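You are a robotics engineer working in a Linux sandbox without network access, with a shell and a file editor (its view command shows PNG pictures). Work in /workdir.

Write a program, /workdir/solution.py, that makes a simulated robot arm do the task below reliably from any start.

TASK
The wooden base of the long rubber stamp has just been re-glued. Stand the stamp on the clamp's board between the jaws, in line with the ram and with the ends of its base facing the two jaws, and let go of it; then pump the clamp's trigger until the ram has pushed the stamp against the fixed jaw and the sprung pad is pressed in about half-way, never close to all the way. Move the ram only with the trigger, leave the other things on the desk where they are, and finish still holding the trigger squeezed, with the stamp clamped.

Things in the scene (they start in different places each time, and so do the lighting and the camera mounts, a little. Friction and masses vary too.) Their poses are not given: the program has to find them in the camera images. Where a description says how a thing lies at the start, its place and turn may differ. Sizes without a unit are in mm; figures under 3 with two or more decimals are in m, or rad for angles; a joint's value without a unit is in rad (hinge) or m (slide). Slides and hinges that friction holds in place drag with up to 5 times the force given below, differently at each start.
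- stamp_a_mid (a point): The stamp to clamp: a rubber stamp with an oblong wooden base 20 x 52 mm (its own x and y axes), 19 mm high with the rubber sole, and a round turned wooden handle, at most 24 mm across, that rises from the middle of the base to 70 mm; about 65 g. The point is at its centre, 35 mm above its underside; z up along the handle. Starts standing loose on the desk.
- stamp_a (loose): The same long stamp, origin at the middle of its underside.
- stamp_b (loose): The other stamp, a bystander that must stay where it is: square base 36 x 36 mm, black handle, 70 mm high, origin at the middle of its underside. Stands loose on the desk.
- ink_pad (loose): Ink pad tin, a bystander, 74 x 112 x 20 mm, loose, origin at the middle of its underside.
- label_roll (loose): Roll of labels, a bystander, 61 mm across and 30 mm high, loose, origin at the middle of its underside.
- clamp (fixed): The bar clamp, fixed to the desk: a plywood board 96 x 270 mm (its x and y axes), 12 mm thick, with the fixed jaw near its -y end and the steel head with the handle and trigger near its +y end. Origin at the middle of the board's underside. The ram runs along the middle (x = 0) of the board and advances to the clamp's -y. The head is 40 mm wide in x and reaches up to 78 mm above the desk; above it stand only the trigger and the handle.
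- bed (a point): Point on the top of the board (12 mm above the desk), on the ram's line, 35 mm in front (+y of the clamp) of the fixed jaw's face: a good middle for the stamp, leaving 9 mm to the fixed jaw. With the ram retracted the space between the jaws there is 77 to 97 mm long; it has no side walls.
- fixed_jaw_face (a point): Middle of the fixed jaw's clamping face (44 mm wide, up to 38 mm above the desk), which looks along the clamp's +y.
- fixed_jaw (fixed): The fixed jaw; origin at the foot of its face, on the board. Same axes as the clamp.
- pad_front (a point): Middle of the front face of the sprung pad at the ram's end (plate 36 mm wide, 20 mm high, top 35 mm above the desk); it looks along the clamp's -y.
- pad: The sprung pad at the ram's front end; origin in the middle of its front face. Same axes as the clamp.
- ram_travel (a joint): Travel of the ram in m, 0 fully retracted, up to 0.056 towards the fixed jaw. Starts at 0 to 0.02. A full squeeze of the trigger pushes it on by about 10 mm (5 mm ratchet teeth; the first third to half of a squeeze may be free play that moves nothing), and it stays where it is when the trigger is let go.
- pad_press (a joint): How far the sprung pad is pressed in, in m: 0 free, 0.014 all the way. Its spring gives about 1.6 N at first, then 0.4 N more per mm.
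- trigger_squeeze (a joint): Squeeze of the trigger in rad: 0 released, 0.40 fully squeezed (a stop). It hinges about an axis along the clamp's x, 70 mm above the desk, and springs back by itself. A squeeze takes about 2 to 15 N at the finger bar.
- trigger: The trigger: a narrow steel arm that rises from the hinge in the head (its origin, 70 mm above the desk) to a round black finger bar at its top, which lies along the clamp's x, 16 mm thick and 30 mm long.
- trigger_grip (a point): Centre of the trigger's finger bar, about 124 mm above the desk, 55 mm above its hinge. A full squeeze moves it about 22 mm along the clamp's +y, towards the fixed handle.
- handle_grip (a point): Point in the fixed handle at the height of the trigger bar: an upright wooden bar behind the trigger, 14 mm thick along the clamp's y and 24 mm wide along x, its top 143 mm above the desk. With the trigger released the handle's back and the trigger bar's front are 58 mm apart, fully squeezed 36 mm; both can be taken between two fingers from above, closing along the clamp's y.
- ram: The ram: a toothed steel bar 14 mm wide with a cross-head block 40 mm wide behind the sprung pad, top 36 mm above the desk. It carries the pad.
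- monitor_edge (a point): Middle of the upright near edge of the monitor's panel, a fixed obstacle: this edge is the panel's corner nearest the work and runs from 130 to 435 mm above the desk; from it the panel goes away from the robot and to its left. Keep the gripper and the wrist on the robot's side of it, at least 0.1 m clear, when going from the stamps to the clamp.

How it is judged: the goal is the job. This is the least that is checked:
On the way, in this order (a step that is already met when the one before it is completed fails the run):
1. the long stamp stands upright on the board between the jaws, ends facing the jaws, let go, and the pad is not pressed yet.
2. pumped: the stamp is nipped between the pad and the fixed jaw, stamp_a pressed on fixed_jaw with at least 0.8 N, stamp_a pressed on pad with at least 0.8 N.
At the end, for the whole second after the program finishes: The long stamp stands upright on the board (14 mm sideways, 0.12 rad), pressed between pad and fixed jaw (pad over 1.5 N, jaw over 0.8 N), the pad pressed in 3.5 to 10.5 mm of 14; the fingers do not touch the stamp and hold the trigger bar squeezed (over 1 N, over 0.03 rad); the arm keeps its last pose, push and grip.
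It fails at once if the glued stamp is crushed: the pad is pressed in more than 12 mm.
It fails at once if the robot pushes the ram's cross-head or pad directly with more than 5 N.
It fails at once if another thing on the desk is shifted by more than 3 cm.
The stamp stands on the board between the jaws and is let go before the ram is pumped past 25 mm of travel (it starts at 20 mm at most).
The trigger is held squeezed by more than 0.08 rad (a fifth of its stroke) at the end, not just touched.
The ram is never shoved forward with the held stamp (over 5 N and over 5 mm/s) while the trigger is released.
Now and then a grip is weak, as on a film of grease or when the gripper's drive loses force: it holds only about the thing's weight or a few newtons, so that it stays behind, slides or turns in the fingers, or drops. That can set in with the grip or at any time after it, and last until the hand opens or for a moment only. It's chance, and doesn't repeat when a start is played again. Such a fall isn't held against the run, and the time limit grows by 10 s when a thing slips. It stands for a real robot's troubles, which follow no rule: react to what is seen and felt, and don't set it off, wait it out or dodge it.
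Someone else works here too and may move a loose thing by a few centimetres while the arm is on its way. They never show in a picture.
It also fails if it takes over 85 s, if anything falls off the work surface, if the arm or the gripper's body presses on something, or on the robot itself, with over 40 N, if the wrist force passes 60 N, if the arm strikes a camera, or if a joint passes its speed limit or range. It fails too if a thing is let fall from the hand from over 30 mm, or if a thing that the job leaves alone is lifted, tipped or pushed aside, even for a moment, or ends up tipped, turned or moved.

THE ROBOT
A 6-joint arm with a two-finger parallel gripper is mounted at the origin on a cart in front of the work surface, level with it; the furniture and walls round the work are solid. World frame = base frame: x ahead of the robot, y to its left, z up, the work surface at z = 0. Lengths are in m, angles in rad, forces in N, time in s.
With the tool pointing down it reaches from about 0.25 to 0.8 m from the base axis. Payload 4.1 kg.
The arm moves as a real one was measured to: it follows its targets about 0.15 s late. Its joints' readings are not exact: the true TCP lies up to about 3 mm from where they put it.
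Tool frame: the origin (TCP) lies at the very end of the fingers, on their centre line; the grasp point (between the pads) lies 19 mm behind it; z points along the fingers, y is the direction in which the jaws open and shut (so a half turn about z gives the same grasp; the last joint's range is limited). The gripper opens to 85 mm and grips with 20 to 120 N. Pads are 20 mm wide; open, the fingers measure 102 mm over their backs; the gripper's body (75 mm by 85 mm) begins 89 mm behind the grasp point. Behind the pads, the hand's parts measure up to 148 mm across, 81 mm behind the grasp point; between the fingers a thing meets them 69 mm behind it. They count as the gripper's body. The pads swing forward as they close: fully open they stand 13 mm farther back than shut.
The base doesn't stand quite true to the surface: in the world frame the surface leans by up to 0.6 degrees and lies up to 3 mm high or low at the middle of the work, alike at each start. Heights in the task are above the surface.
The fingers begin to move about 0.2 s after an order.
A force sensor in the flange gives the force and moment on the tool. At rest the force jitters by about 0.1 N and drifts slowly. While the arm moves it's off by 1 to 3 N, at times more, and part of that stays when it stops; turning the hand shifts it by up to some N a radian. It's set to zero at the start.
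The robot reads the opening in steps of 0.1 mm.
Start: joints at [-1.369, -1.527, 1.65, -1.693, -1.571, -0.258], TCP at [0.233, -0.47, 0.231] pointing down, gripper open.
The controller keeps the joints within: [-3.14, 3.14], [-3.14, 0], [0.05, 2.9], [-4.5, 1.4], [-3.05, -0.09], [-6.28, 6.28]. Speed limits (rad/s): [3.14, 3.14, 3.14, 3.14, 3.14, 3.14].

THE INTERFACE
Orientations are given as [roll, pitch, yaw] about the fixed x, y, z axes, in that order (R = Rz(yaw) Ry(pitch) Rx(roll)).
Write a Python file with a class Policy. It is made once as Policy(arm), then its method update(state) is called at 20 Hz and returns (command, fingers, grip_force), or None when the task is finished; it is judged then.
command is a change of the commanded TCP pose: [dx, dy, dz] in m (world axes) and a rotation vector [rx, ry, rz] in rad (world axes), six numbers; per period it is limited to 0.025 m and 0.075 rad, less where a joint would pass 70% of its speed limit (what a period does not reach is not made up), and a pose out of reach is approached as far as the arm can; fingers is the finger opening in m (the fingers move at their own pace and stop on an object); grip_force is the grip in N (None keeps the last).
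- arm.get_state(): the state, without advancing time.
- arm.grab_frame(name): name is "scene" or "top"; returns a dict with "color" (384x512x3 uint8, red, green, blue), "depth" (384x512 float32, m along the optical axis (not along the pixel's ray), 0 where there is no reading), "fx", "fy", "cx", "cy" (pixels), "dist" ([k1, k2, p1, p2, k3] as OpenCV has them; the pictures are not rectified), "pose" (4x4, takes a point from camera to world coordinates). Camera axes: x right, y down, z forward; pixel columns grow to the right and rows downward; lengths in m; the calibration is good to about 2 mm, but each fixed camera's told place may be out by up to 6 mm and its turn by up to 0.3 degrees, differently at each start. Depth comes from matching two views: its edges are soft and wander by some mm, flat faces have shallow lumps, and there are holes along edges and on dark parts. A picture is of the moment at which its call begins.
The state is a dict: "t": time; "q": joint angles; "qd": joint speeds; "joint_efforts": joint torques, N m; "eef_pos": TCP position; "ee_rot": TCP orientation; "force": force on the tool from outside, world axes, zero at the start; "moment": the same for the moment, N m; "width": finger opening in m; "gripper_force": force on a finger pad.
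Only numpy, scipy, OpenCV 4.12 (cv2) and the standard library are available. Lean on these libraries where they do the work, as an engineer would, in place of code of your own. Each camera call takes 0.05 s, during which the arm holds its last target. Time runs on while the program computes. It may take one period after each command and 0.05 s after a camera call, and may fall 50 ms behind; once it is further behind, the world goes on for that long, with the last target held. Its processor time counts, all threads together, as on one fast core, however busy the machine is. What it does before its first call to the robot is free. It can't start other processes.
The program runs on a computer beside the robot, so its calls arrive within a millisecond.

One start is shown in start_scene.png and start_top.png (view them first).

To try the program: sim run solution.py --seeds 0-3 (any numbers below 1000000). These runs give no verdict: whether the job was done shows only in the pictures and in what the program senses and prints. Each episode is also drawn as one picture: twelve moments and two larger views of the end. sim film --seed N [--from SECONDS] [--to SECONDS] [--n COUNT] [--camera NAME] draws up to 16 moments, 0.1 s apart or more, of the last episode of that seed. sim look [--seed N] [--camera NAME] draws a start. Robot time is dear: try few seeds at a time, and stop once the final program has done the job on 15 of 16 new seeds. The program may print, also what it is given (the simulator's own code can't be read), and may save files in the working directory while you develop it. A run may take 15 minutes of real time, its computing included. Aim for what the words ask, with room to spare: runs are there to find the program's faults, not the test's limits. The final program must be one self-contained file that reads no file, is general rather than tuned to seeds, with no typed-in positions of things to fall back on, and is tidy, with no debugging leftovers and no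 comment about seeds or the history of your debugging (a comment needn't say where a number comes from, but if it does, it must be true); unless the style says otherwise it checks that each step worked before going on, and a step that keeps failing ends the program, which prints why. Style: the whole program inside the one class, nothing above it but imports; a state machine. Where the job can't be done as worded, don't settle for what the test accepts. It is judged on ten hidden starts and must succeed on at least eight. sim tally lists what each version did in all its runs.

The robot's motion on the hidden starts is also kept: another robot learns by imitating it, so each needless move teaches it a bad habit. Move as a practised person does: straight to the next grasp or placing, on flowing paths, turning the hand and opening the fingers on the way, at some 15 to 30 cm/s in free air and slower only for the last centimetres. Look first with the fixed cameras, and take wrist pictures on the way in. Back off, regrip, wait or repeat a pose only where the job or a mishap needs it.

View /workdir/start_scene.png

View /workdir/start_top.png

```bash
cd /workdir; ls -la; sim --help; sim run --help; sim look --help; sim film --help; nproc; python3 -c "import matplotlib; print(matplotlib.__version__)"
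```

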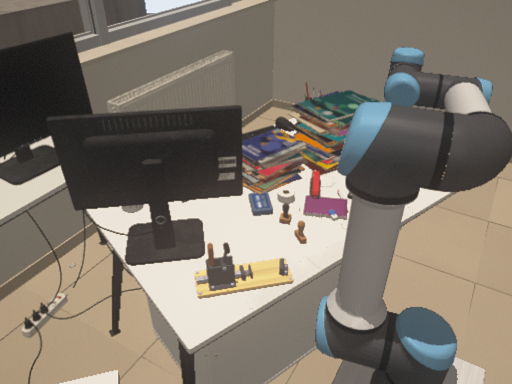

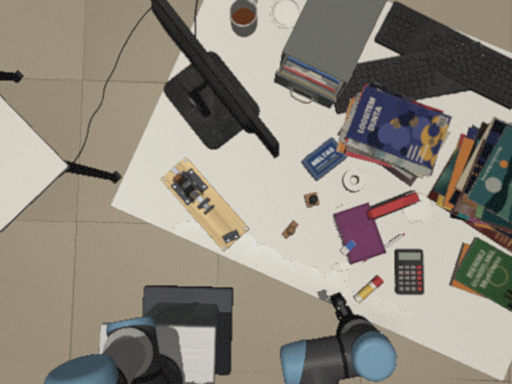

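```text
total 628
drwxr-xr-x  3 agent agent   4096 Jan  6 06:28 .
drwxr-xr-x 23 root  root    4096 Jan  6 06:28 ..
drwxr-xr-x  2 agent agent   4096 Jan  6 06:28 pics
-rw-r--r--  1 agent agent 285900 Jan  1  1970 start_scene.png
-rw-r--r--  1 agent agent 340643 Jan  1  1970 start_top.png
usage: sim [-h] {run,look,film,tally} ...

positional arguments:
  {run,look,film,tally}

options:
  -h, --help            show this help message and exit
usage: sim run [-h] [--seeds SEEDS] [--film] program

positional arguments:
  program

options:
  -h, --help     show this help message and exit
  --seeds SEEDS
  --film
usage: sim look [-h] [--seed SEED] [--camera CAMERA]

options:
  -h, --help       show this help message and exit
  --seed SEED
  --camera CAMERA
usage: sim film [-h] [--seed SEED] [--from START] [--to STOP] [--n N]
                [--camera CAMERA]

options:
  -h, --help       show this help message and exit
  --seed SEED
  --from START
  --to STOP
  --n N
  --camera CAMERA
4
Traceback (most recent call last):
  File "<string>", line 1, in <module>
    import matplotlib; print(matplotlib.__version__)
    ^^^^^^^^^^^^^^^^^
ModuleNotFoundError: No module named 'matplotlib'
```

```bash
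cd /workdir; mkdir -p data; cat > cap.py <<'E'
import numpy as np, pickle, os, glob
class Policy:
    def __init__(s, arm): s.arm=arm
    def update(s, st):
        fr={n:[s.arm.grab_frame(n) for _ in range(3)] for n in ("top","scene")}
        k=len(glob.glob('data/c*.pkl'))
        pickle.dump((st,fr),open('data/c%02d.pkl'%k,'wb'))
        print(k,st)
        return None
E
time sim run cap.py --seeds 0-0; ls data pics
```

```text
seed 0: ran (1.6 s)
  peaks (forces smoothed over 0.04 s; joint_speed as a share of its limit): {'wrist_N': 0.02, 'joint_speed': 0.0}
  printed:
    0 {'t': 0.0, 'q': array([-1.369104, -1.527108,  1.649616, -1.6932  , -1.5708  , -0.25812 ]), 'qd': array([ 4.37379673e-04, -5.21013058e-04, -1.45029720e-03, -1.39511758e-05,
           -9.93646828e-04,  2.67884284e-04]), 'joint_efforts': array([ 2.06684125e-01, -2.48374507e+01, -2.29477217e+01, -2.56004183e+00,
            1.00382791e-02,  1.71277574e-02]), 'eef_pos': array([ 0.23296718, -0.47045843,  0.23115494]), 'ee_rot': array([-3.14156957e+00,  1.01808248e-04, -1.11098400e+00]), 'force': array([0., 0., 0.]), 'moment': array([-4.26964389e-05, -6.00752536e-04,  3.63401457e-04]), 'gripper_force': 0.0, 'width': 0.085412}
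1 run
data:
c00.pkl

pics:

real	0m8.367s
user	0m0.030s
sys	0m0.011s
```

```bash
cd /workdir; time sim run cap.py --seeds 1-11 | grep -c ran; ls data pics; cat > v.py <<'E'
import pickle,cv2,numpy as np,glob
np.set_printoptions(precision=4,suppress=True)
ims=[];sc=[]
for f in sorted(glob.glob('data/c*.pkl')):
    st,fr=pickle.load(open(f,'rb'))
    ims.append(fr['top'][0]['color'][...,::-1]); sc.append(fr['scene'][0]['color'][...,::-1])
    if len(ims)<3:
      print(st['q'],st['eef_pos'])
      for n in fr:
        a=fr[n][0]; print(n,{k:a[k] for k in a if k not in('color','depth')})
cv2.imwrite('pics/tops.png',np.vstack([np.hstack(ims[i:i+3]) for i in range(0,12,3)]))
cv2.imwrite('pics/scs.png',np.vstack([np.hstack(sc[i:i+3]) for i in range(0,12,3)]))
E
python3 v.py
```

```text
11
data:
c00.pkl
c01.pkl
c02.pkl
c03.pkl
c04.pkl
c05.pkl
c06.pkl
c07.pkl
c08.pkl
c09.pkl
c10.pkl
c11.pkl

pics:
[-1.3691 -1.5271  1.6496 -1.6932 -1.5708 -0.2581] [ 0.233  -0.4705  0.2312]
top {'fx': 529.4458470985439, 'fy': 529.4458470985439, 'cx': 250.1495820576753, 'cy': 186.3622528450026, 'dist': array([0.0339, 0.    , 0.    , 0.    , 0.    ]), 'pose': array([[ 0.0027, -0.9988,  0.0491,  0.4799],
       [-1.    , -0.0028, -0.0022, -0.239 ],
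       [ 0.0023, -0.0491, -0.9988,  1.4894],
       [ 0.    ,  0.    ,  0.    ,  1.    ]])}
scene {'fx': 427.55525957006455, 'fy': 427.55525957006455, 'cx': 261.75472799383317, 'cy': 195.7262469287796, 'dist': array([-0.0164,  0.    ,  0.    ,  0.    ,  0.    ]), 'pose': array([[-0.8781, -0.2727,  0.3933,  0.0352],
       [-0.4783,  0.524 , -0.7047,  0.5787],
       [-0.0139, -0.8069, -0.5905,  0.8851],
       [ 0.    ,  0.    ,  0.    ,  1.    ]])}
[-1.3691 -1.5271  1.6496 -1.6932 -1.5708 -0.2581] [ 0.233  -0.4705  0.2312]
top {'fx': 529.4458470985439, 'fy': 529.4458470985439, 'cx': 250.1495820576753, 'cy': 186.3622528450026, 'dist': array([0.0339, 0.    , 0.    , 0.    , 0.    ]), 'pose': array([[-0.0295, -0.9985,  0.0467,  0.4661],
       [-0.9996,  0.0296,  0.002 , -0.2572],
       [-0.0034, -0.0467, -0.9989,  1.5139],
       [ 0.    ,  0.    ,  0.    ,  1.    ]])}
scene {'fx': 427.55525957006455, 'fy': 427.55525957006455, 'cx': 261.75472799383317, 'cy': 195.7262469287796, 'dist': array([-0.0164,  0.    ,  0.    ,  0.    ,  0.    ]), 'pose': array([[-0.8606, -0.309 ,  0.4048,  0.0306],
       [-0.5091,  0.5092, -0.6939,  0.5784],
       [ 0.0083, -0.8032, -0.5956,  0.8937],
       [ 0.    ,  0.    ,  0.    ,  1.    ]])}

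real	0m22.908s
user	0m0.024s
sys	0m0.006s
```

View /workdir/pics/tops.png

View /workdir/pics/scs.png

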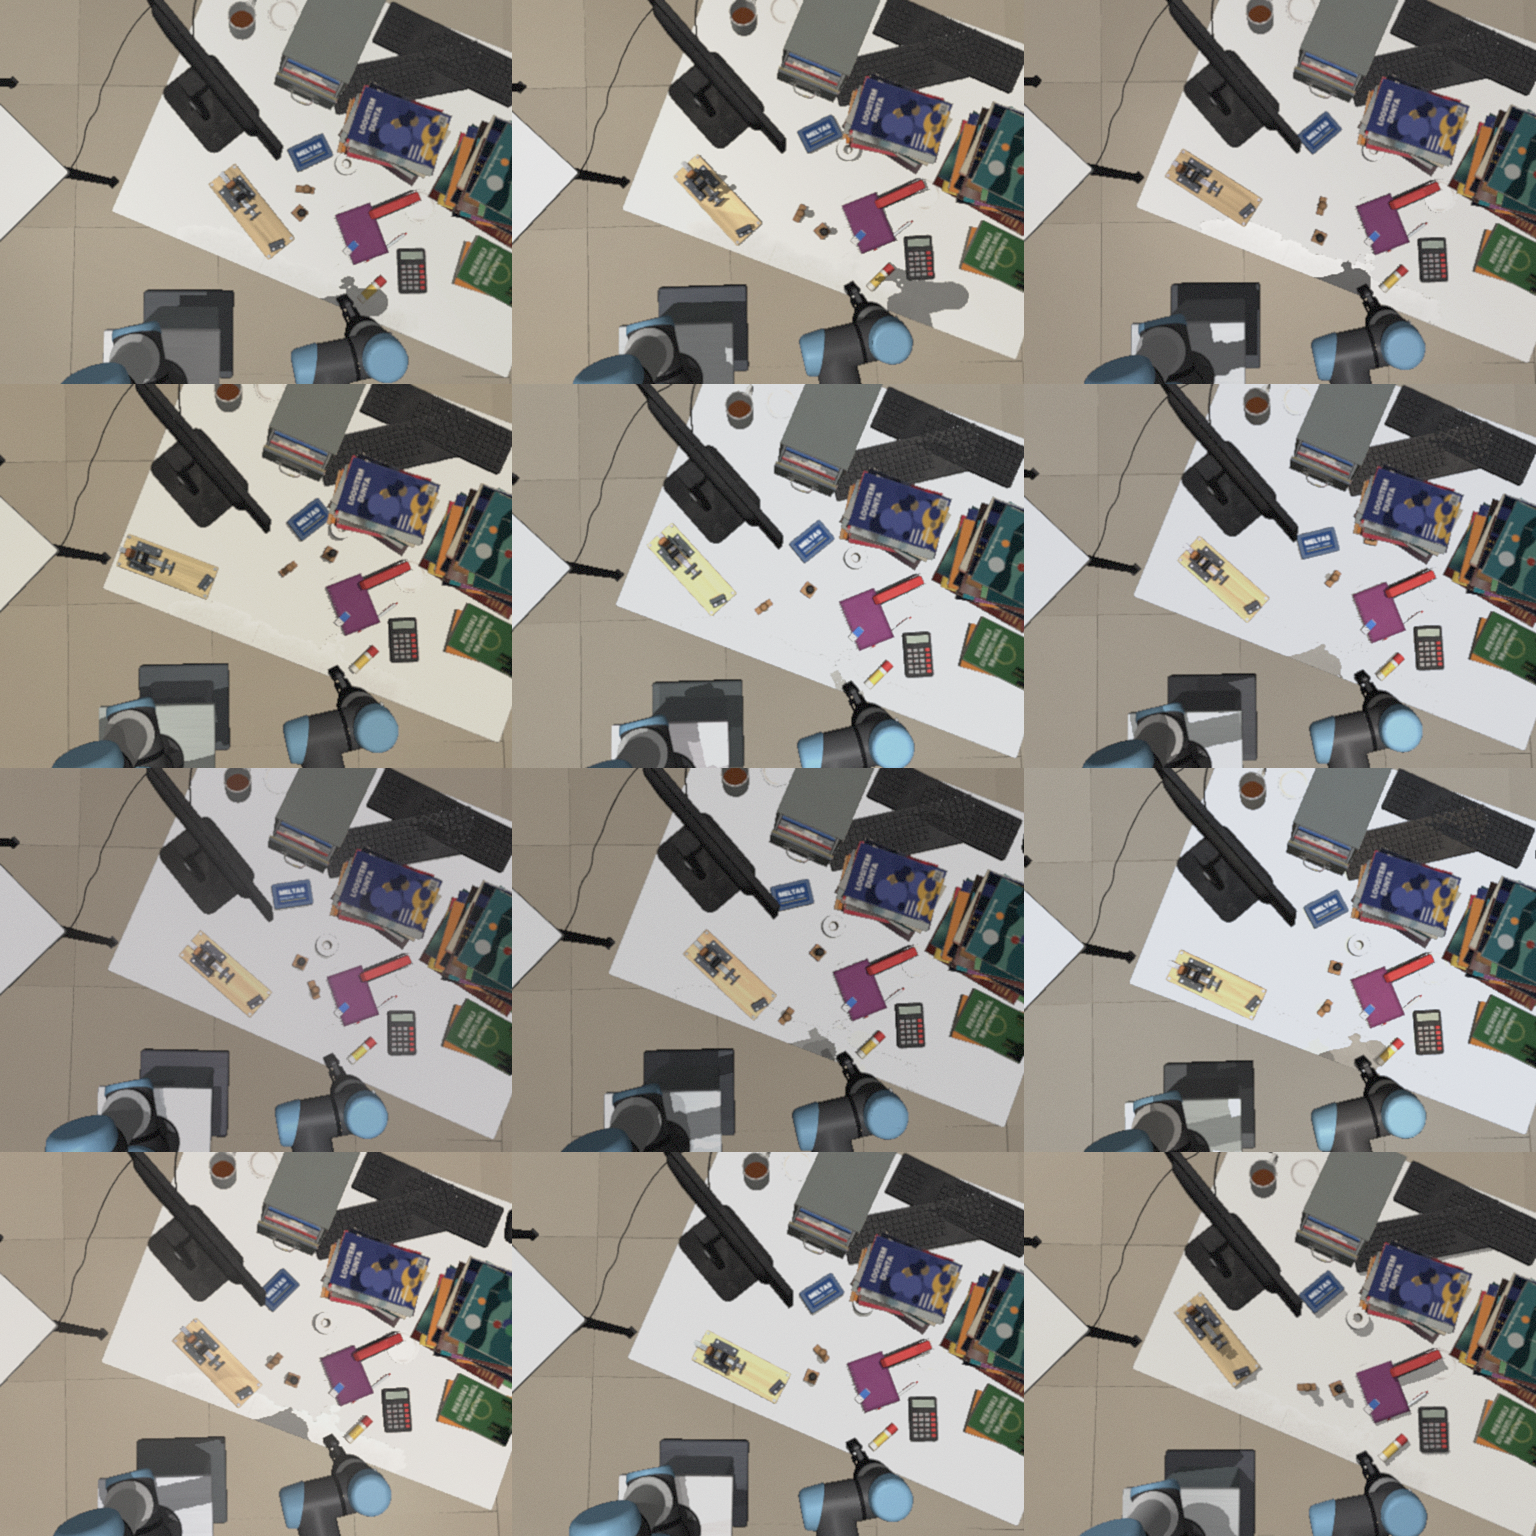

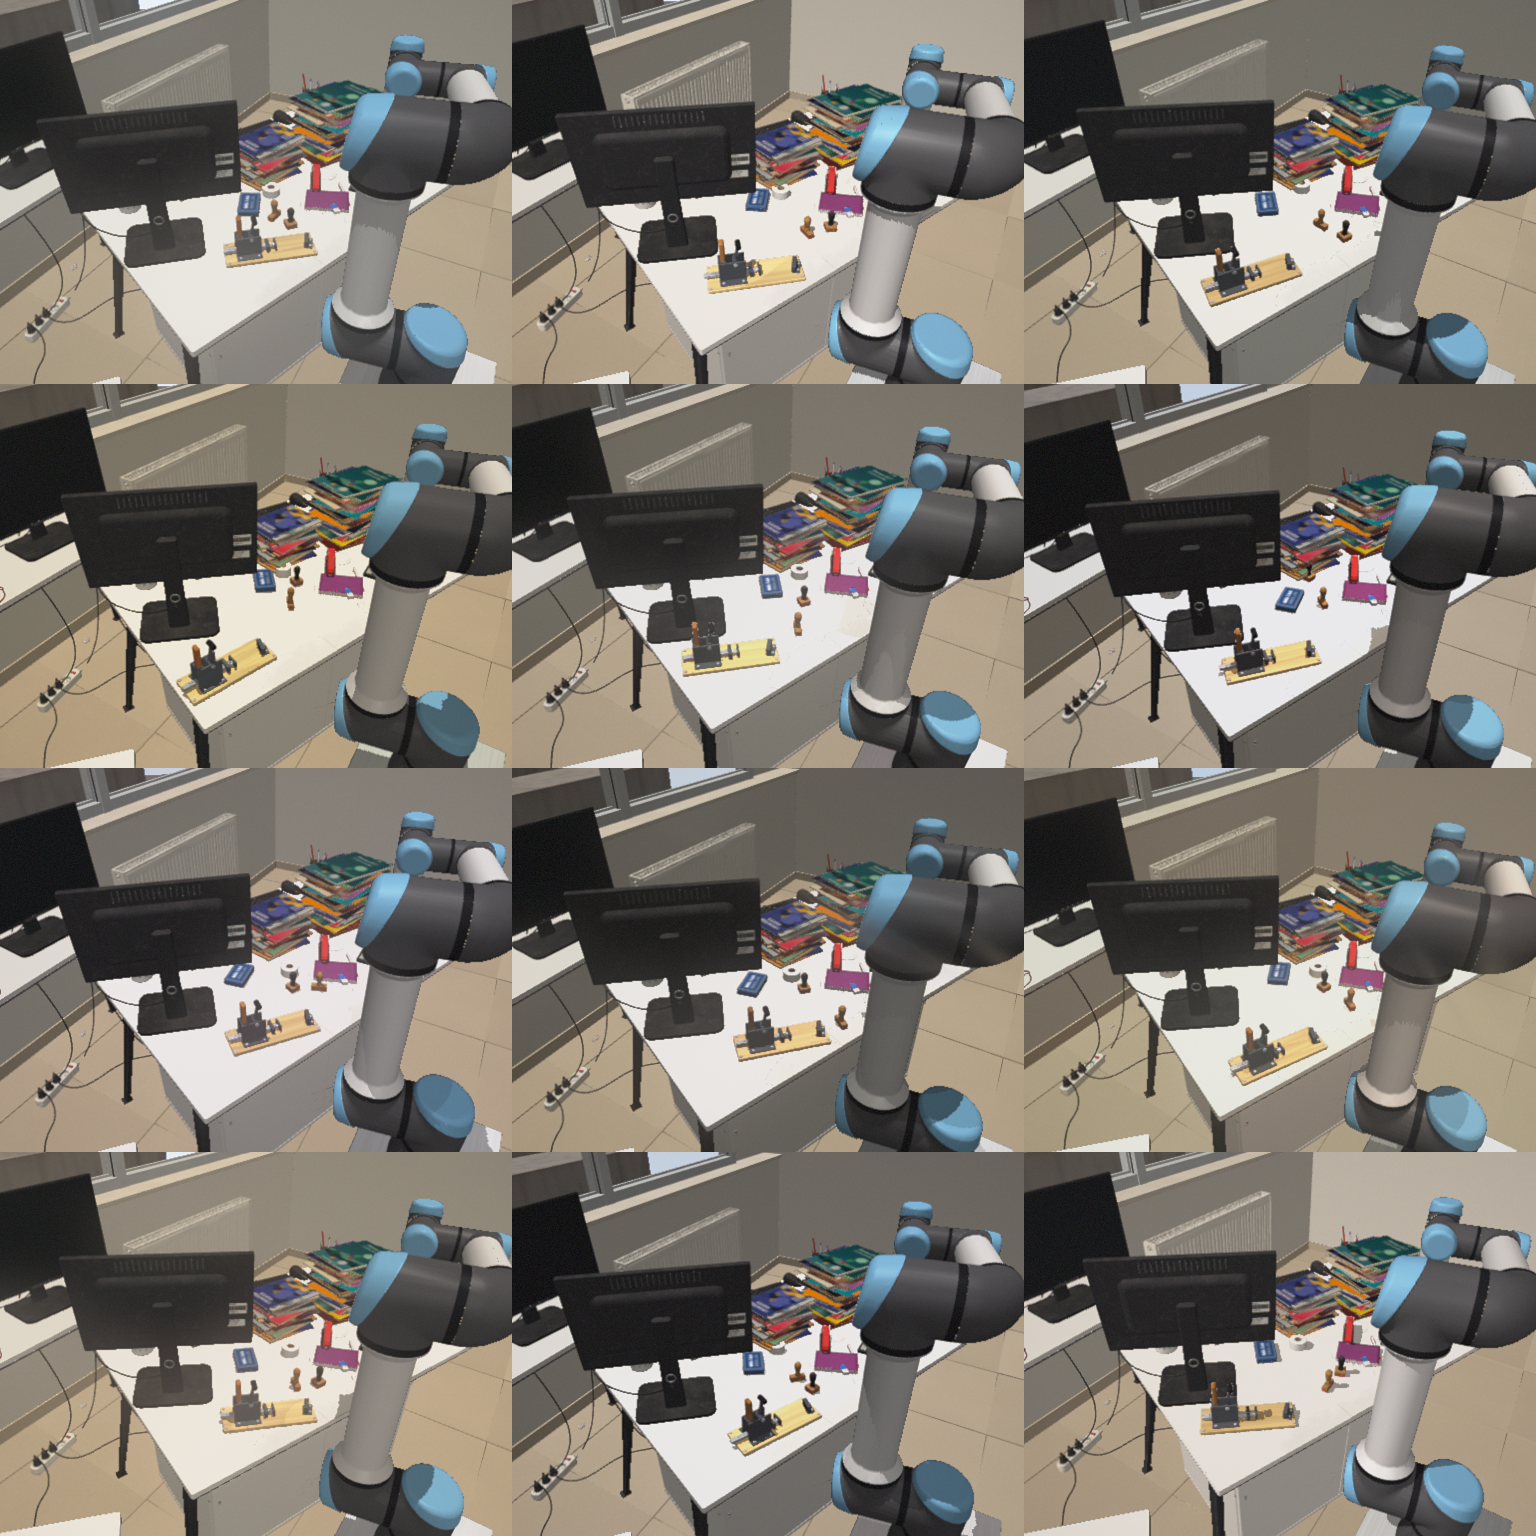

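```bash
cd /workdir; cat > u.py <<'E'
import pickle,cv2,numpy as np,glob
np.set_printoptions(precision=4,suppress=True,linewidth=160)
def load(i): return pickle.load(open('data/c%02d.pkl'%i,'rb'))
def K(f): return np.array([[f['fx'],0,f['cx']],[0,f['fy'],f['cy']],[0,0,1]])
def cloud(f):
    v,u=np.mgrid[:384,:512]
    r=cv2.undistortPoints(np.c_[u.ravel(),v.ravel()].astype(np.float32)[:,None],K(f),f['dist']).reshape(384,512,2)
    p=np.dstack([r,np.ones((384,512))])*f['depth'][...,None]
    p=p@f['pose'][:3,:3].T+f['pose'][:3,3]
    p[f['depth']==0]=np.nan
    return p
def hm(z,lo=-.01,hi=.15):
    im=cv2.applyColorMap(np.uint8(np.clip((np.nan_to_num(z)-lo)/(hi-lo),0,1)*255),cv2.COLORMAP_TURBO); im[np.isnan(z)]=0; return im
def up(im,k,i=cv2.INTER_NEAREST): return cv2.resize(im,None,fx=k,fy=k,interpolation=i)
E
cat > v.py <<'E'
from u import *
st,fr=load(0)
rows=[]
for n,(r,c) in (('top',(slice(150,265),slice(195,330))),('scene',(slice(175,290),slice(205,340)))):
    f=fr[n][0]; p=cloud(f)
    rows.append(np.hstack([up(f['color'][r,c,::-1],7,cv2.INTER_CUBIC),up(hm(p[r,c,2]),7)]))
    d=np.array([x['depth'][r,c] for x in fr[n]]); print(np.median(d.std(0)), np.median(np.array([x['color'][r,c] for x in fr[n]]).std(0)))
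cv2.imwrite('pics/z.png',np.vstack(rows))
E
python3 v.py
```

View /workdir/pics/z.png

```text
0.0024593244 0.9428090415820634
0.002268877 0.4714045207910317
```

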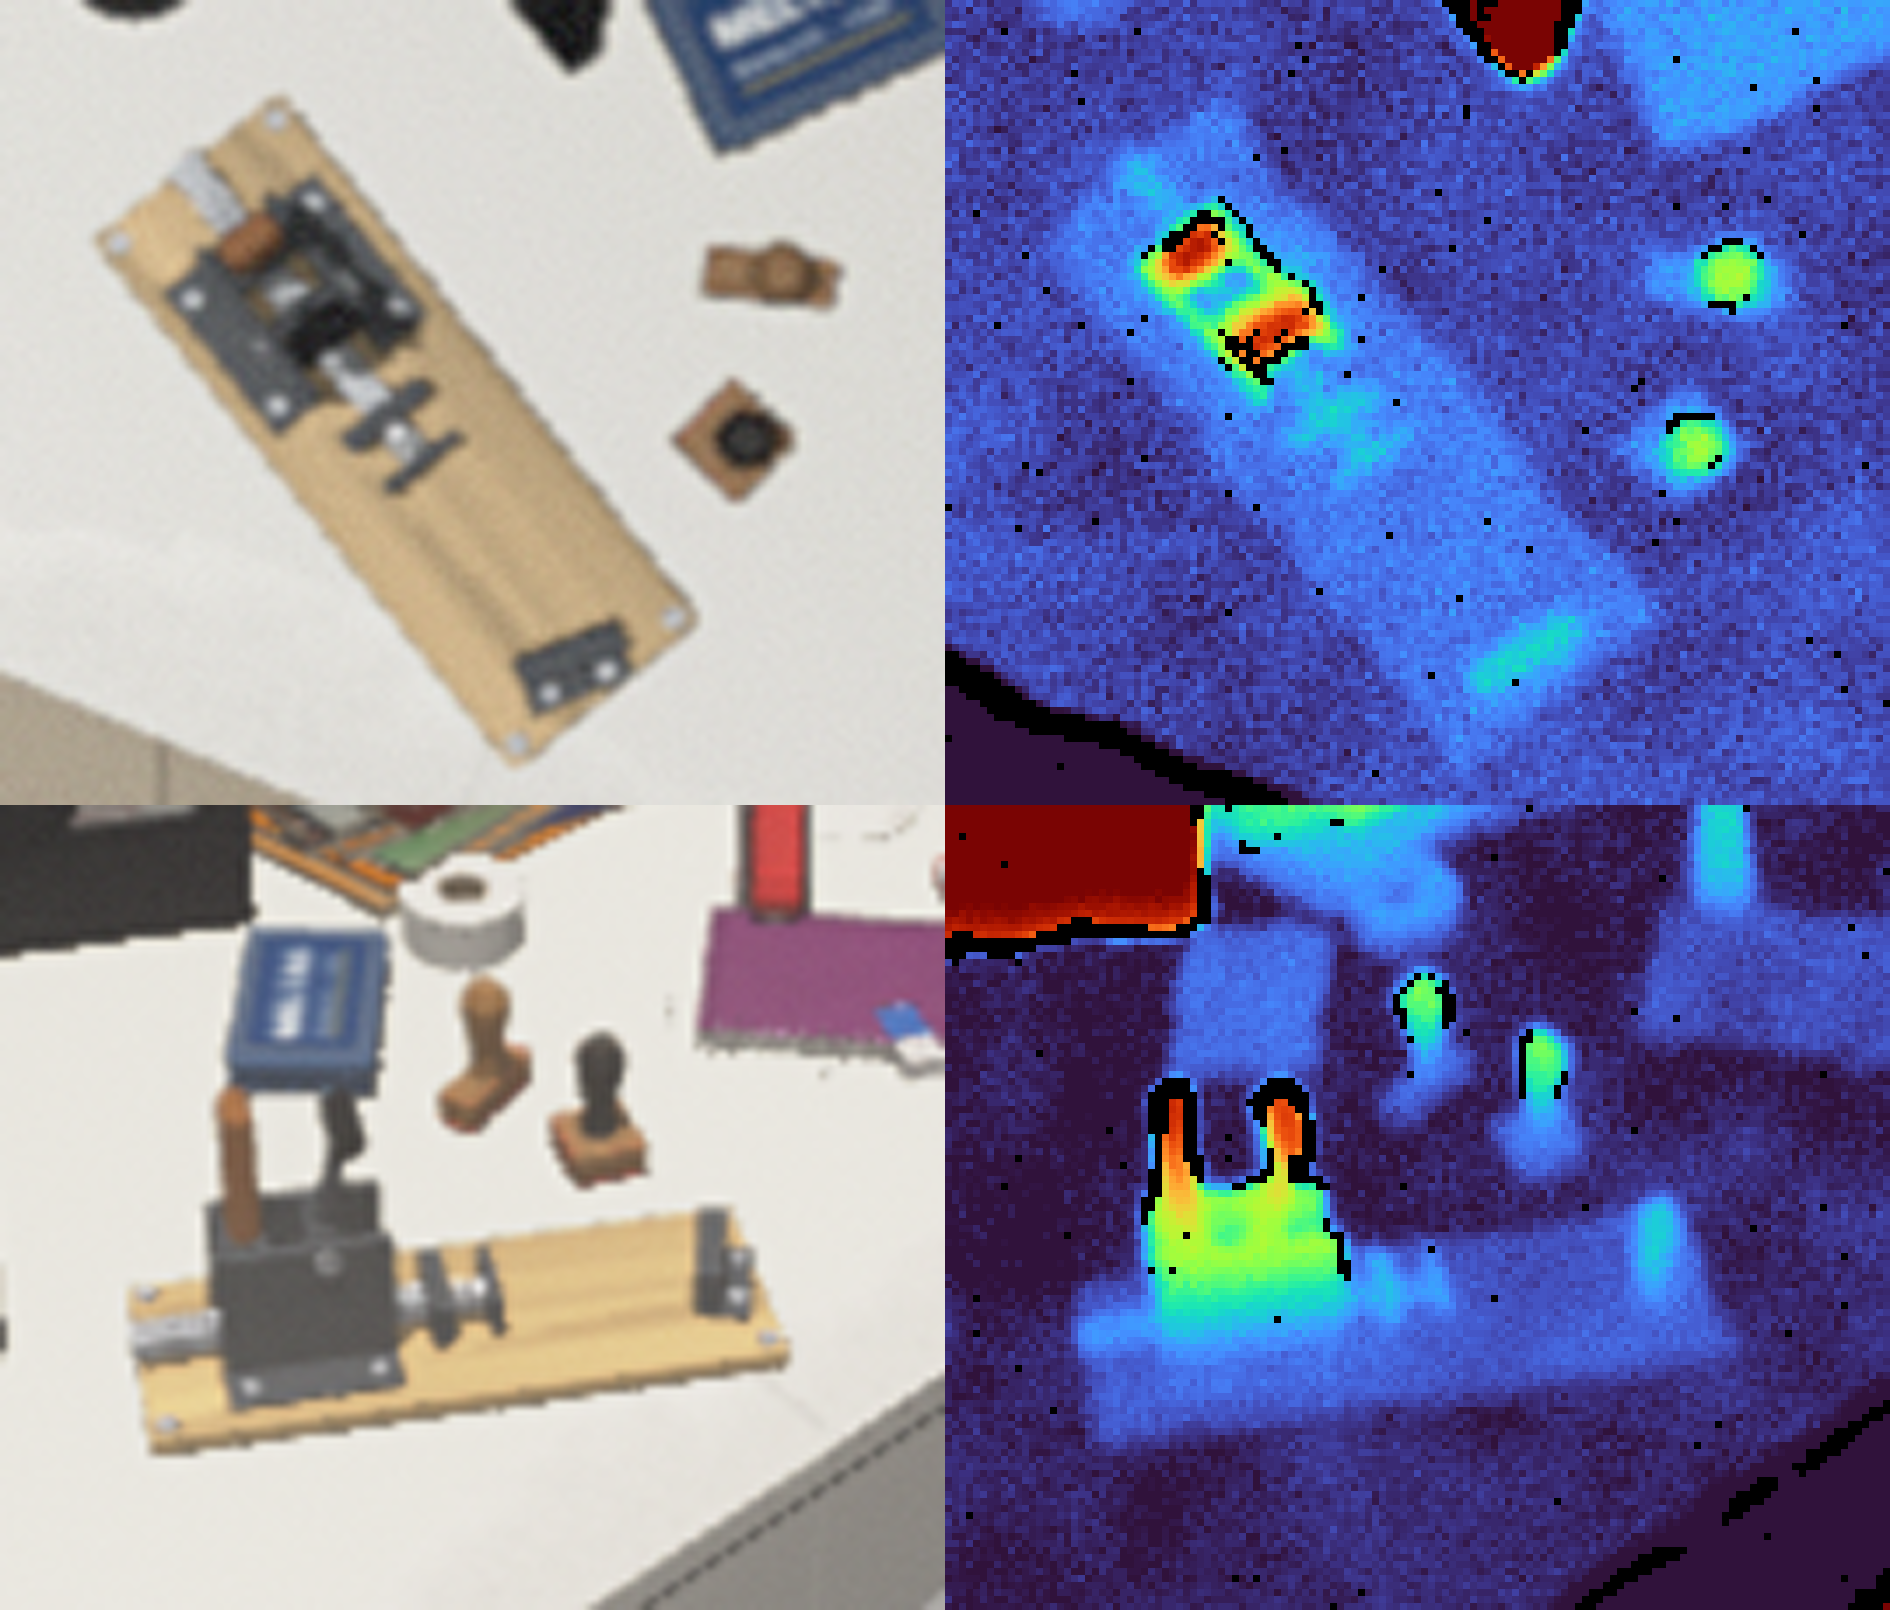

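```bash
cd /workdir; sim look --seed 0; sim look --seed 0 --camera xx; cat > v.py <<'E'
from u import *
def plane(f):
    p=cloud(f); c=f['color'].astype(float)
    m=(np.abs(p[...,2])<.025)&(p[...,0]>.1)&(p[...,0]<.8)&(np.abs(p[...,1]+.15)<.5)
    ref=np.median(c[m],0)
    m&=np.abs(c-ref).max(2)<20
    m=cv2.erode(m.astype(np.uint8),np.ones((5,5)))>0
    P=p[m]; A=np.c_[P[:,0]-.45,P[:,1]+.15,np.ones(len(P))]
    k=np.linalg.lstsq(A,P[:,2],rcond=None)[0]
    return np.r_[np.degrees(k[:2]),k[2]*1e3,np.std(A@k-P[:,2])*1e3],ref
R=[]
for i in range(12):
    st,fr=load(i)
    a,ref=plane(fr['top'][0]); b,_=plane(fr['scene'][0]); print(i,a,b,ref, plane(fr['top'][1])[0]); R.append(np.r_[a,b])
print(np.mean(R,0),np.std(R,0))
E
python3 v.py; ls pics
```

```text
picture: /workdir/pics/look_1.png
0 [-0.3935 -0.0028  1.8824  3.6573] [-0.7384  0.1517 -5.6431  2.3474] [219. 218. 213.] [-0.3455 -0.0278  1.8152  3.8102]
1 [-0.2918  0.0226  0.1943  3.8524] [-0.4233  0.1615 -5.1837  2.4169] [223. 221. 215.] [-0.3364  0.0565  0.1076  3.8617]
2 [-0.4758 -0.2703 -2.3287  3.7463] [-0.3323 -0.3192  4.8343  2.3173] [217. 216. 213.] [-0.4707 -0.2986 -2.3977  3.7478]
3 [-0.5331  0.2447 -2.2793  3.7678] [-0.3416  0.093  -3.4888  2.3638] [216. 213. 199.] [-0.592   0.2523 -2.2027  3.6373]
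4 [-0.5797  0.0561 -2.6873  3.6645] [-0.6351 -0.1098  3.1574  2.4935] [220. 221. 223.] [-0.7028  0.03   -2.8213  3.674 ]
5 [-0.5174 -0.0612 -0.1318  3.7031] [-0.5349 -0.1984  1.9057  2.3613] [216. 218. 221.] [-0.4836 -0.0997 -0.1735  3.7413]
6 [-0.2499 -0.2976 -0.0701  3.7771] [-0.2211 -0.0852  5.2623  2.3304] [197. 195. 196.] [-0.2806 -0.2377  0.1376  3.7321]
7 [-0.0966  0.0136 -3.9496  3.6738] [-0.504  -0.1161 -1.7946  2.3377] [199. 199. 199.] [-0.0808 -0.0044 -4.072   3.6905]
8 [-0.4337 -0.0761  6.1105  3.6463] [-0.2861 -0.1478  4.6658  2.4604] [220. 224. 229.] [-0.4479 -0.0788  6.2033  3.7462]
9 [-0.432   0.3008 -1.3105  3.8394] [-0.5663  0.2215  1.5565  2.2313] [223. 220. 215.] [-0.4318  0.3043 -1.5628  3.7615]
10 [-0.4889 -0.0682  3.076   3.7649] [-0.4433  0.2292 -0.0402  2.3666] [218. 218. 218.] [-0.4718 -0.0312  3.1371  3.799 ]
11 [-0.7723 -0.0659  0.617   3.6292] [-0.6053 -0.1194  0.7643  2.368 ] [213. 211. 205.] [-0.7794 -0.0323  0.9089  3.6476]
[-0.4387 -0.017  -0.0731  3.7268 -0.4693 -0.0199  0.4997  2.3662] [0.165  0.166  2.6751 0.0722 0.149  0.1743 3.6578 0.065 ]
look_1.png
scs.png
tops.png
z.png
refused: cameras: scene, top
```

View /workdir/pics/look_1.png

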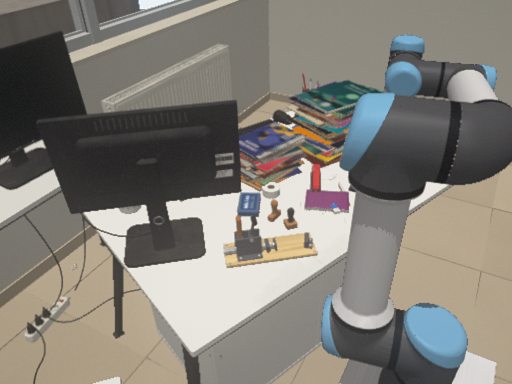

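```bash
cd /workdir; cat > p.py <<'E'
from u import *
from scipy.spatial.transform import Rotation as Rot
from scipy.optimize import least_squares, minimize
def level(f):
    p=cloud(f); c=f['color'].astype(float)
    m=(np.abs(p[...,2])<.025)&(p[...,0]>.1)&(p[...,0]<.8)&(np.abs(p[...,1]+.15)<.5)
    ref=np.median(c[m],0)
    m&=np.abs(c-ref).max(2)<20
    m=cv2.erode(m.astype(np.uint8),np.ones((5,5)))>0
    P=p[m]; mu=P.mean(0); A=np.c_[P[:,:2],np.ones(len(P))]
    k=np.linalg.lstsq(A,P[:,2],rcond=None)[0]
    n=np.array([-k[0],-k[1],1]); n/=np.linalg.norm(n)
    R=Rot.align_vectors([[0,0,1]],[n])[0].as_matrix()
    T=f['pose'].copy(); h=n@(T[:3,3]-mu)
    T[:3,:3]=R@T[:3,:3]
    D=Rot.from_euler('y',np.radians(.45)).as_matrix()
    T[:3,3]=D.T@(T[:3,3]-[.45,-.15,0])+[.45,-.15,0]; dz=T[2,3]-h; T[2,3]=h
    g=dict(f); g['pose']=T; g['white']=ref
    return g
def proj(f,P):
    P=np.asarray(P,float); q=(P-f['pose'][:3,3])@f['pose'][:3,:3]; xy=q[...,:2]/q[...,2:]
    xy=xy*(1+f['dist'][0]*(xy**2).sum(-1,keepdims=True))
    return xy*[f['fx'],f['fy']]+[f['cx'],f['cy']]
def samp(f,img,P,it=cv2.INTER_LINEAR):
    uv=proj(f,P).astype(np.float32); return cv2.remap(img,uv[...,0],uv[...,1],it)
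def place(pose,P):
    c,s=np.cos(pose[2]),np.sin(pose[2]); P=np.asarray(P,float)
    return P@np.array([[c,s,0],[-s,c,0],[0,0,1]])+[pose[0],pose[1],0]
def warm(f):
    c=f['color'].astype(np.float32)/f['white'].astype(np.float32); return c[...,0]-c[...,2]
def coarse(f):
    p=cloud(f); w=warm(f); c=f['color']/f['white']
    m=((w>.15)&(np.abs(p[...,2]-.012)<.015)&(c[...,1]>c[...,2]+.1)&(c[...,1]>.6)).astype(np.uint8)
    m=cv2.morphologyEx(m,cv2.MORPH_CLOSE,np.ones((3,3)))
    n,l,s,_=cv2.connectedComponentsWithStats(m); i=1+s[1:,4].argmax()
    P=p[l==i]; P=P[~np.isnan(P[:,0])]
    (x,y),(a,b),t=cv2.minAreaRect(P[:,:2].astype(np.float32)); t=np.radians(t)
    if a>b: t+=np.pi/2
    ax=np.array([-np.sin(t),np.cos(t)])
    q=p[(p[...,2]>.06)&(p[...,2]<.16)][:,:2]-[x,y]; q=q[(np.abs(q@ax)<.135)&(np.abs(q@[ax[1],-ax[0]])<.03)]
    if (q@ax).mean()<0:t+=np.pi
    return np.array([x,y,(t+np.pi)%(2*np.pi)-np.pi]),(a,b)
def fit(f,pose):
    w=warm(f); s=np.linspace(-.008,.008,17); pose=pose.copy()
    for it in range(3):
        A=[];b=[]
        for n,half,ts in (((1,0),.048,np.linspace(-.115,.115,47)),((-1,0),.048,np.linspace(-.115,.115,47)),((0,1),.135,np.r_[np.linspace(-.032,-.016,8),np.linspace(.016,.032,8)]),((0,-1),.135,np.r_[np.linspace(-.036,-.026,8),np.linspace(.026,.036,8)])):
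            n=np.r_[n,0.]; t=np.array([-n[1],n[0],0]); E=half*n+ts[:,None]*t
            nw=place([0,0,pose[2]],n)
            z=0 if nw@(f['pose'][:3,3]-place(pose,half*n))>0 else .012
            v=samp(f,w,place(pose,E[:,None]+s[:,None]*n+[0,0,z]))
            g=np.maximum(-np.diff(v,axis=1),0)**2; o=(g*(s[1:]+s[:-1])/2).sum(1)/(g.sum(1)+1e-9)
            A.append(np.c_[np.tile(nw[:2],(len(ts),1)),-ts]); b.append(o)
        means=[np.median(x)*1e3 for x in b]
        A=np.vstack(A);b=np.concatenate(b)
        pose+=least_squares(lambda d:A@d-b,np.zeros(3),loss='soft_l1',f_scale=.001).x
    return pose,np.array(means)
if __name__=='__main__':
    ims=[];D=[]
    for i in range(12):
        st,fr=load(i); t=level(fr['top'][0]); s=level(fr['scene'][0])
        c,sz=coarse(t); a,ma=fit(t,c); b,mb=fit(s,a); b,mb=fit(s,b)
        print(i,np.array(sz),a,(b-a)*1e3,ma,mb); D.append(b-a)
        y,x=np.meshgrid(np.arange(-.15,.15,.0005),np.arange(-.06,.06,.0005))
        G=np.dstack([x,y,x*0+.035])
        ims.append(np.hstack([samp(t,t['color'],place(a,G),cv2.INTER_CUBIC),samp(s,s['color'],place(b,G),cv2.INTER_CUBIC)])[...,::-1])
    print(np.mean(D,0),np.std(D,0))
    im=np.vstack(ims[:6]+[np.mean(ims,0).astype(np.uint8)]).copy()
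    for k in range(0,1200,20): im[-12 if k%100 else -30:,k]=(0,0,255)
    cv2.imwrite('pics/z.png',im)
E
python3 p.py
```

View /workdir/pics/z.png

```text
0 [0.2679 0.0935] [ 0.482  -0.2448 -0.895 ] [ -0.1054 -10.531  -17.9154] [-0.9253 -0.9297 -0.7142 -0.9465] [-3.7474 -1.3124 -0.4505 -0.6616]
1 [0.2705 0.0952] [ 0.4996 -0.1253 -0.8514] [-2.6735  3.4715  1.2831] [-0.4579 -0.4452 -0.1812 -0.2057] [-2.971  -2.2007 -1.0199 -1.0668]
2 [0.268  0.0937] [ 0.5303 -0.0748 -0.5787] [  2.4425   3.0264 -16.659 ] [-0.8473 -0.8024 -0.8073 -1.0776] [-5.283  -1.218  -1.3396 -2.2261]
3 [0.2694 0.094 ] [ 0.5344 -0.0357 -0.3784] [  5.0119  -3.2628 -16.0067] [-0.8169 -0.8038 -1.263  -1.4166] [-3.6271 -1.5076 -0.2514 -0.6002]
4 [0.27   0.0955] [ 0.5718 -0.0693 -0.8603] [4.0126 2.2112 4.723 ] [-0.4374 -0.4187 -0.7354 -0.7035] [-3.7519 -2.5109 -0.6797 -0.7521]
5 [0.2692 0.0948] [ 0.5233 -0.1106 -0.7465] [ 9.1579  0.4128 -2.3211] [-0.6192 -0.5966 -1.0271 -1.1129] [-5.4207 -1.031  -1.6886 -0.3533]
6 [0.2695 0.0947] [ 0.47   -0.1864 -0.6915] [  7.3519  -1.2734 -19.5321] [-0.5475 -0.5602 -0.6067 -0.7742] [-4.0497 -1.9691 -1.4301 -1.6745]
7 [0.2698 0.0951] [ 0.4627 -0.1914 -0.7733] [  4.0687   3.6487 -16.2451] [-0.6212 -0.6352 -0.316  -0.4157] [-3.8955 -3.0789 -1.4467 -1.5308]
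8 [0.2684 0.0953] [ 0.4663 -0.1008 -0.468 ] [  6.2634   0.0512 -10.2494] [-0.7037 -0.7402 -1.0449 -1.062 ] [-4.3991 -1.2388 -0.9279 -1.8488]
9 [0.2686 0.0943] [ 0.4674 -0.1884 -0.8218] [ 2.906   4.871  -3.4384] [-0.4914 -0.4372 -0.3755 -0.4016] [-3.0745 -1.3193 -0.7701 -0.109 ]
10 [0.2693 0.0954] [ 0.4666 -0.1753 -0.4741] [-7.2181 -2.1224 -1.8686] [-0.3933 -0.4042 -0.7435 -0.7049] [-5.5722 -0.9411 -5.372  -3.8405]
11 [0.2682 0.0941] [ 0.5615 -0.0906 -0.8842] [-0.5553  0.2658 -1.0734] [-1.0041 -1.0408 -1.0681 -1.1596] [-3.2364 -2.059  -0.9825 -0.7844]
[ 0.0026  0.0001 -0.0083] [0.0044 0.004  0.0083]
```

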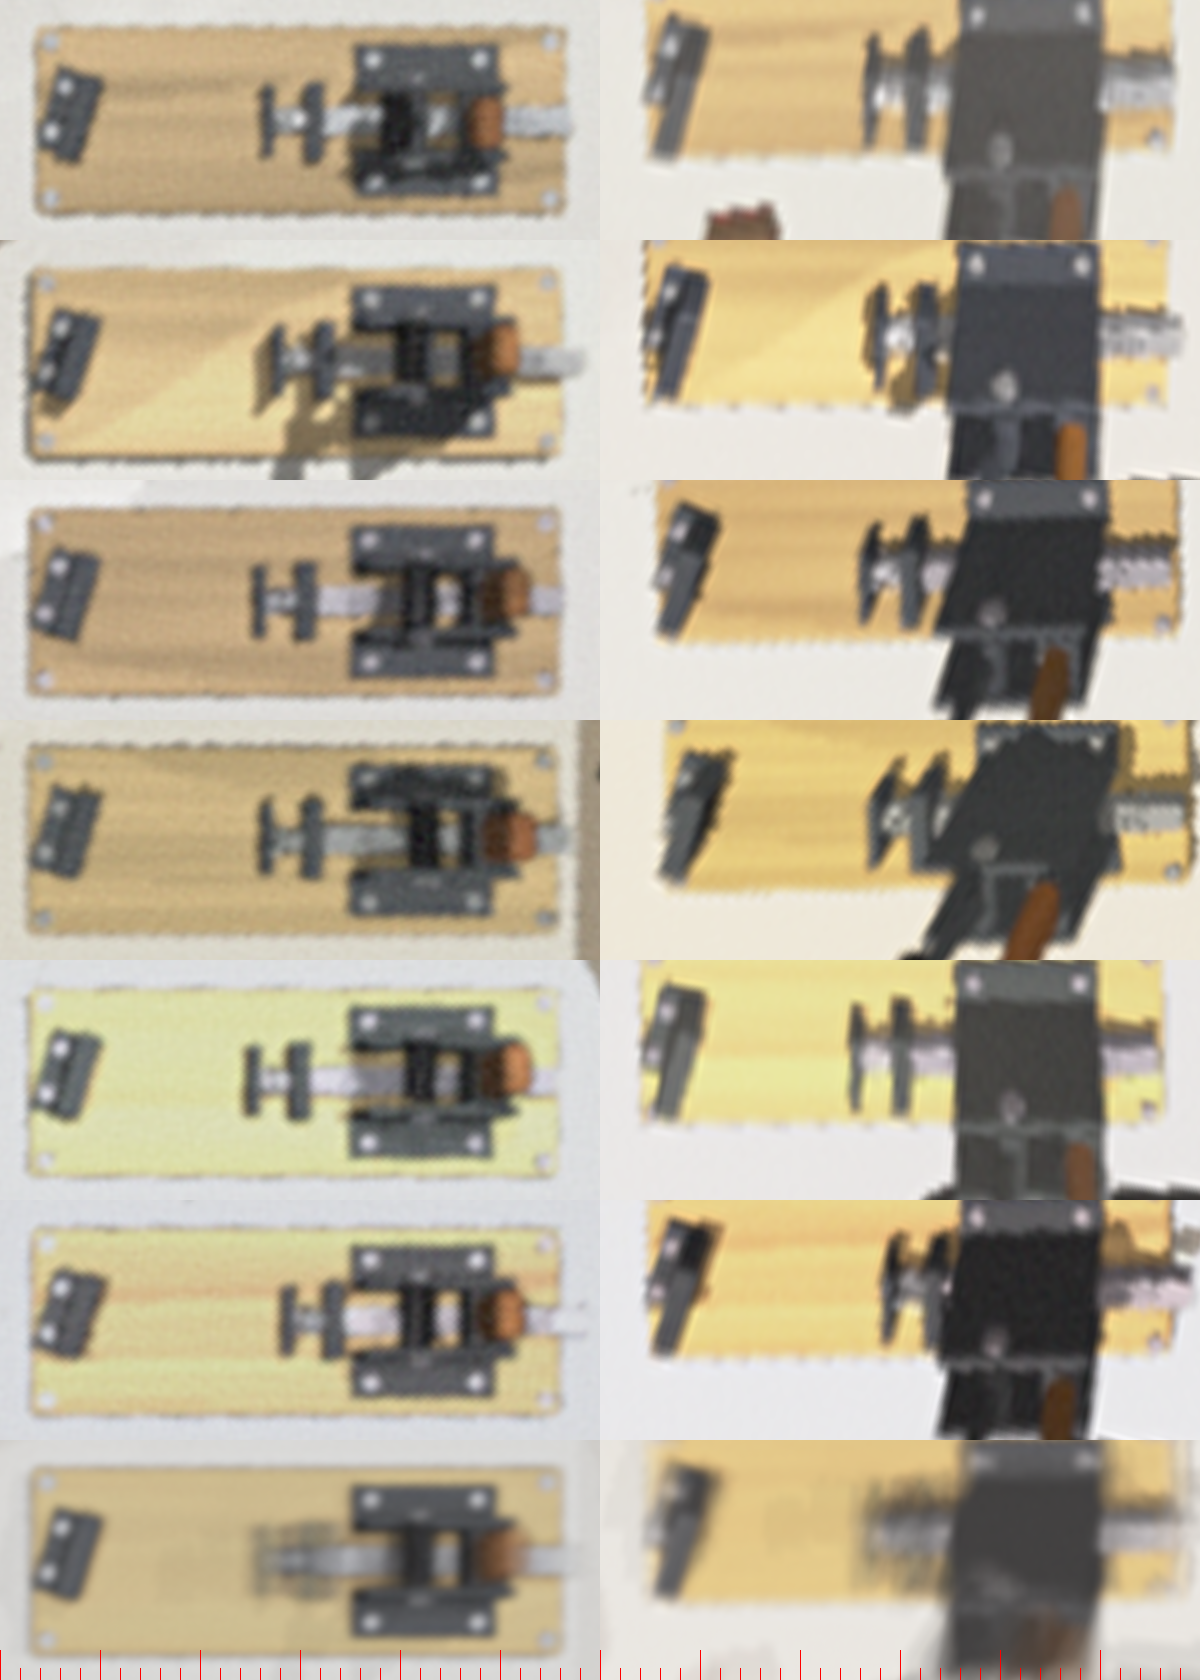

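```bash
cd /workdir; cat > v.py <<'E'
from p import *
H=[];C=[];S=[];HS=[]
y,x=np.meshgrid(np.arange(-.15,.15,.00025),np.arange(-.06,.06,.00025))
allP=[]
for i in range(12):
    st,fr=load(i); t=level(fr['top'][0]); s=level(fr['scene'][0])
    c,sz=coarse(t); a,ma=fit(t,c); b,mb=fit(s,a); b,mb=fit(s,b)
    G=np.dstack([x,y,x*0+.038])
    C.append(samp(t,t['color'],place(a,G),cv2.INTER_CUBIC))
    for k in range(3):
        t['depth']=fr['top'][k]['depth']; H.append(samp(t,cloud(t)[...,2].astype(np.float32),place(a,G)))
    z,yy=np.meshgrid(np.arange(.16,0,-.00025),np.arange(-.15,.15,.00025),indexing='ij')
    S.append(samp(s,s['color'],place(b,np.dstack([z*0,yy,z])),cv2.INTER_CUBIC))
    P=cloud(t).reshape(-1,3); P=P[np.isfinite(P[:,0])]; L=place([0,0,-a[2]],P-[a[0],a[1],0]); L=L[(abs(L[:,0])<.04)&(abs(L[:,1])<.14)&(L[:,2]>.115)]
    A=L[L[:,1]<.07];B=L[L[:,1]>=.07]
    print(i,np.median(A,0),np.median(B,0))
im=np.vstack([np.mean(C,0).astype(np.uint8)[...,::-1],hm(np.nanmean(H,0),0,.05),np.mean(S,0).astype(np.uint8)[...,::-1]]).copy()
for k in range(0,1200,40): im[470:490 if (k-600)%200 else 510,k]=(0,0,255); im[-(20 if (k-600)%200 else 40):,k]=(0,0,255)
cv2.imwrite('pics/z.png',im)
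E
python3 v.py
```

View /workdir/pics/z.png

```text
0 [0.001  0.0446 0.1243] [-0.0017  0.0846  0.1285]
1 [0.0018 0.0464 0.1243] [0.0003 0.084  0.1315]
2 [-0.0002  0.0396  0.1269] [-0.0004  0.082   0.1306]
3 [-0.001   0.0462  0.1262] [-0.0002  0.0869  0.1291]
4 [0.0023 0.041  0.1247] [0.004  0.0849 0.1291]
5 [0.0022 0.0393 0.1254] [0.0025 0.0846 0.1317]
6 [0.0014 0.0462 0.123 ] [0.001  0.0843 0.1332]
7 [-0.0006  0.0455  0.1222] [-0.0011  0.0851  0.1306]
8 [0.0022 0.0425 0.1255] [0.0004 0.0813 0.1329]
9 [-0.0001  0.0444  0.1251] [0.0002 0.0817 0.131 ]
10 [-0.0015  0.043   0.1234] [-0.0022  0.0834  0.1332]
11 [0.0023 0.0389 0.1215] [-0.0003  0.0819  0.1321]
```

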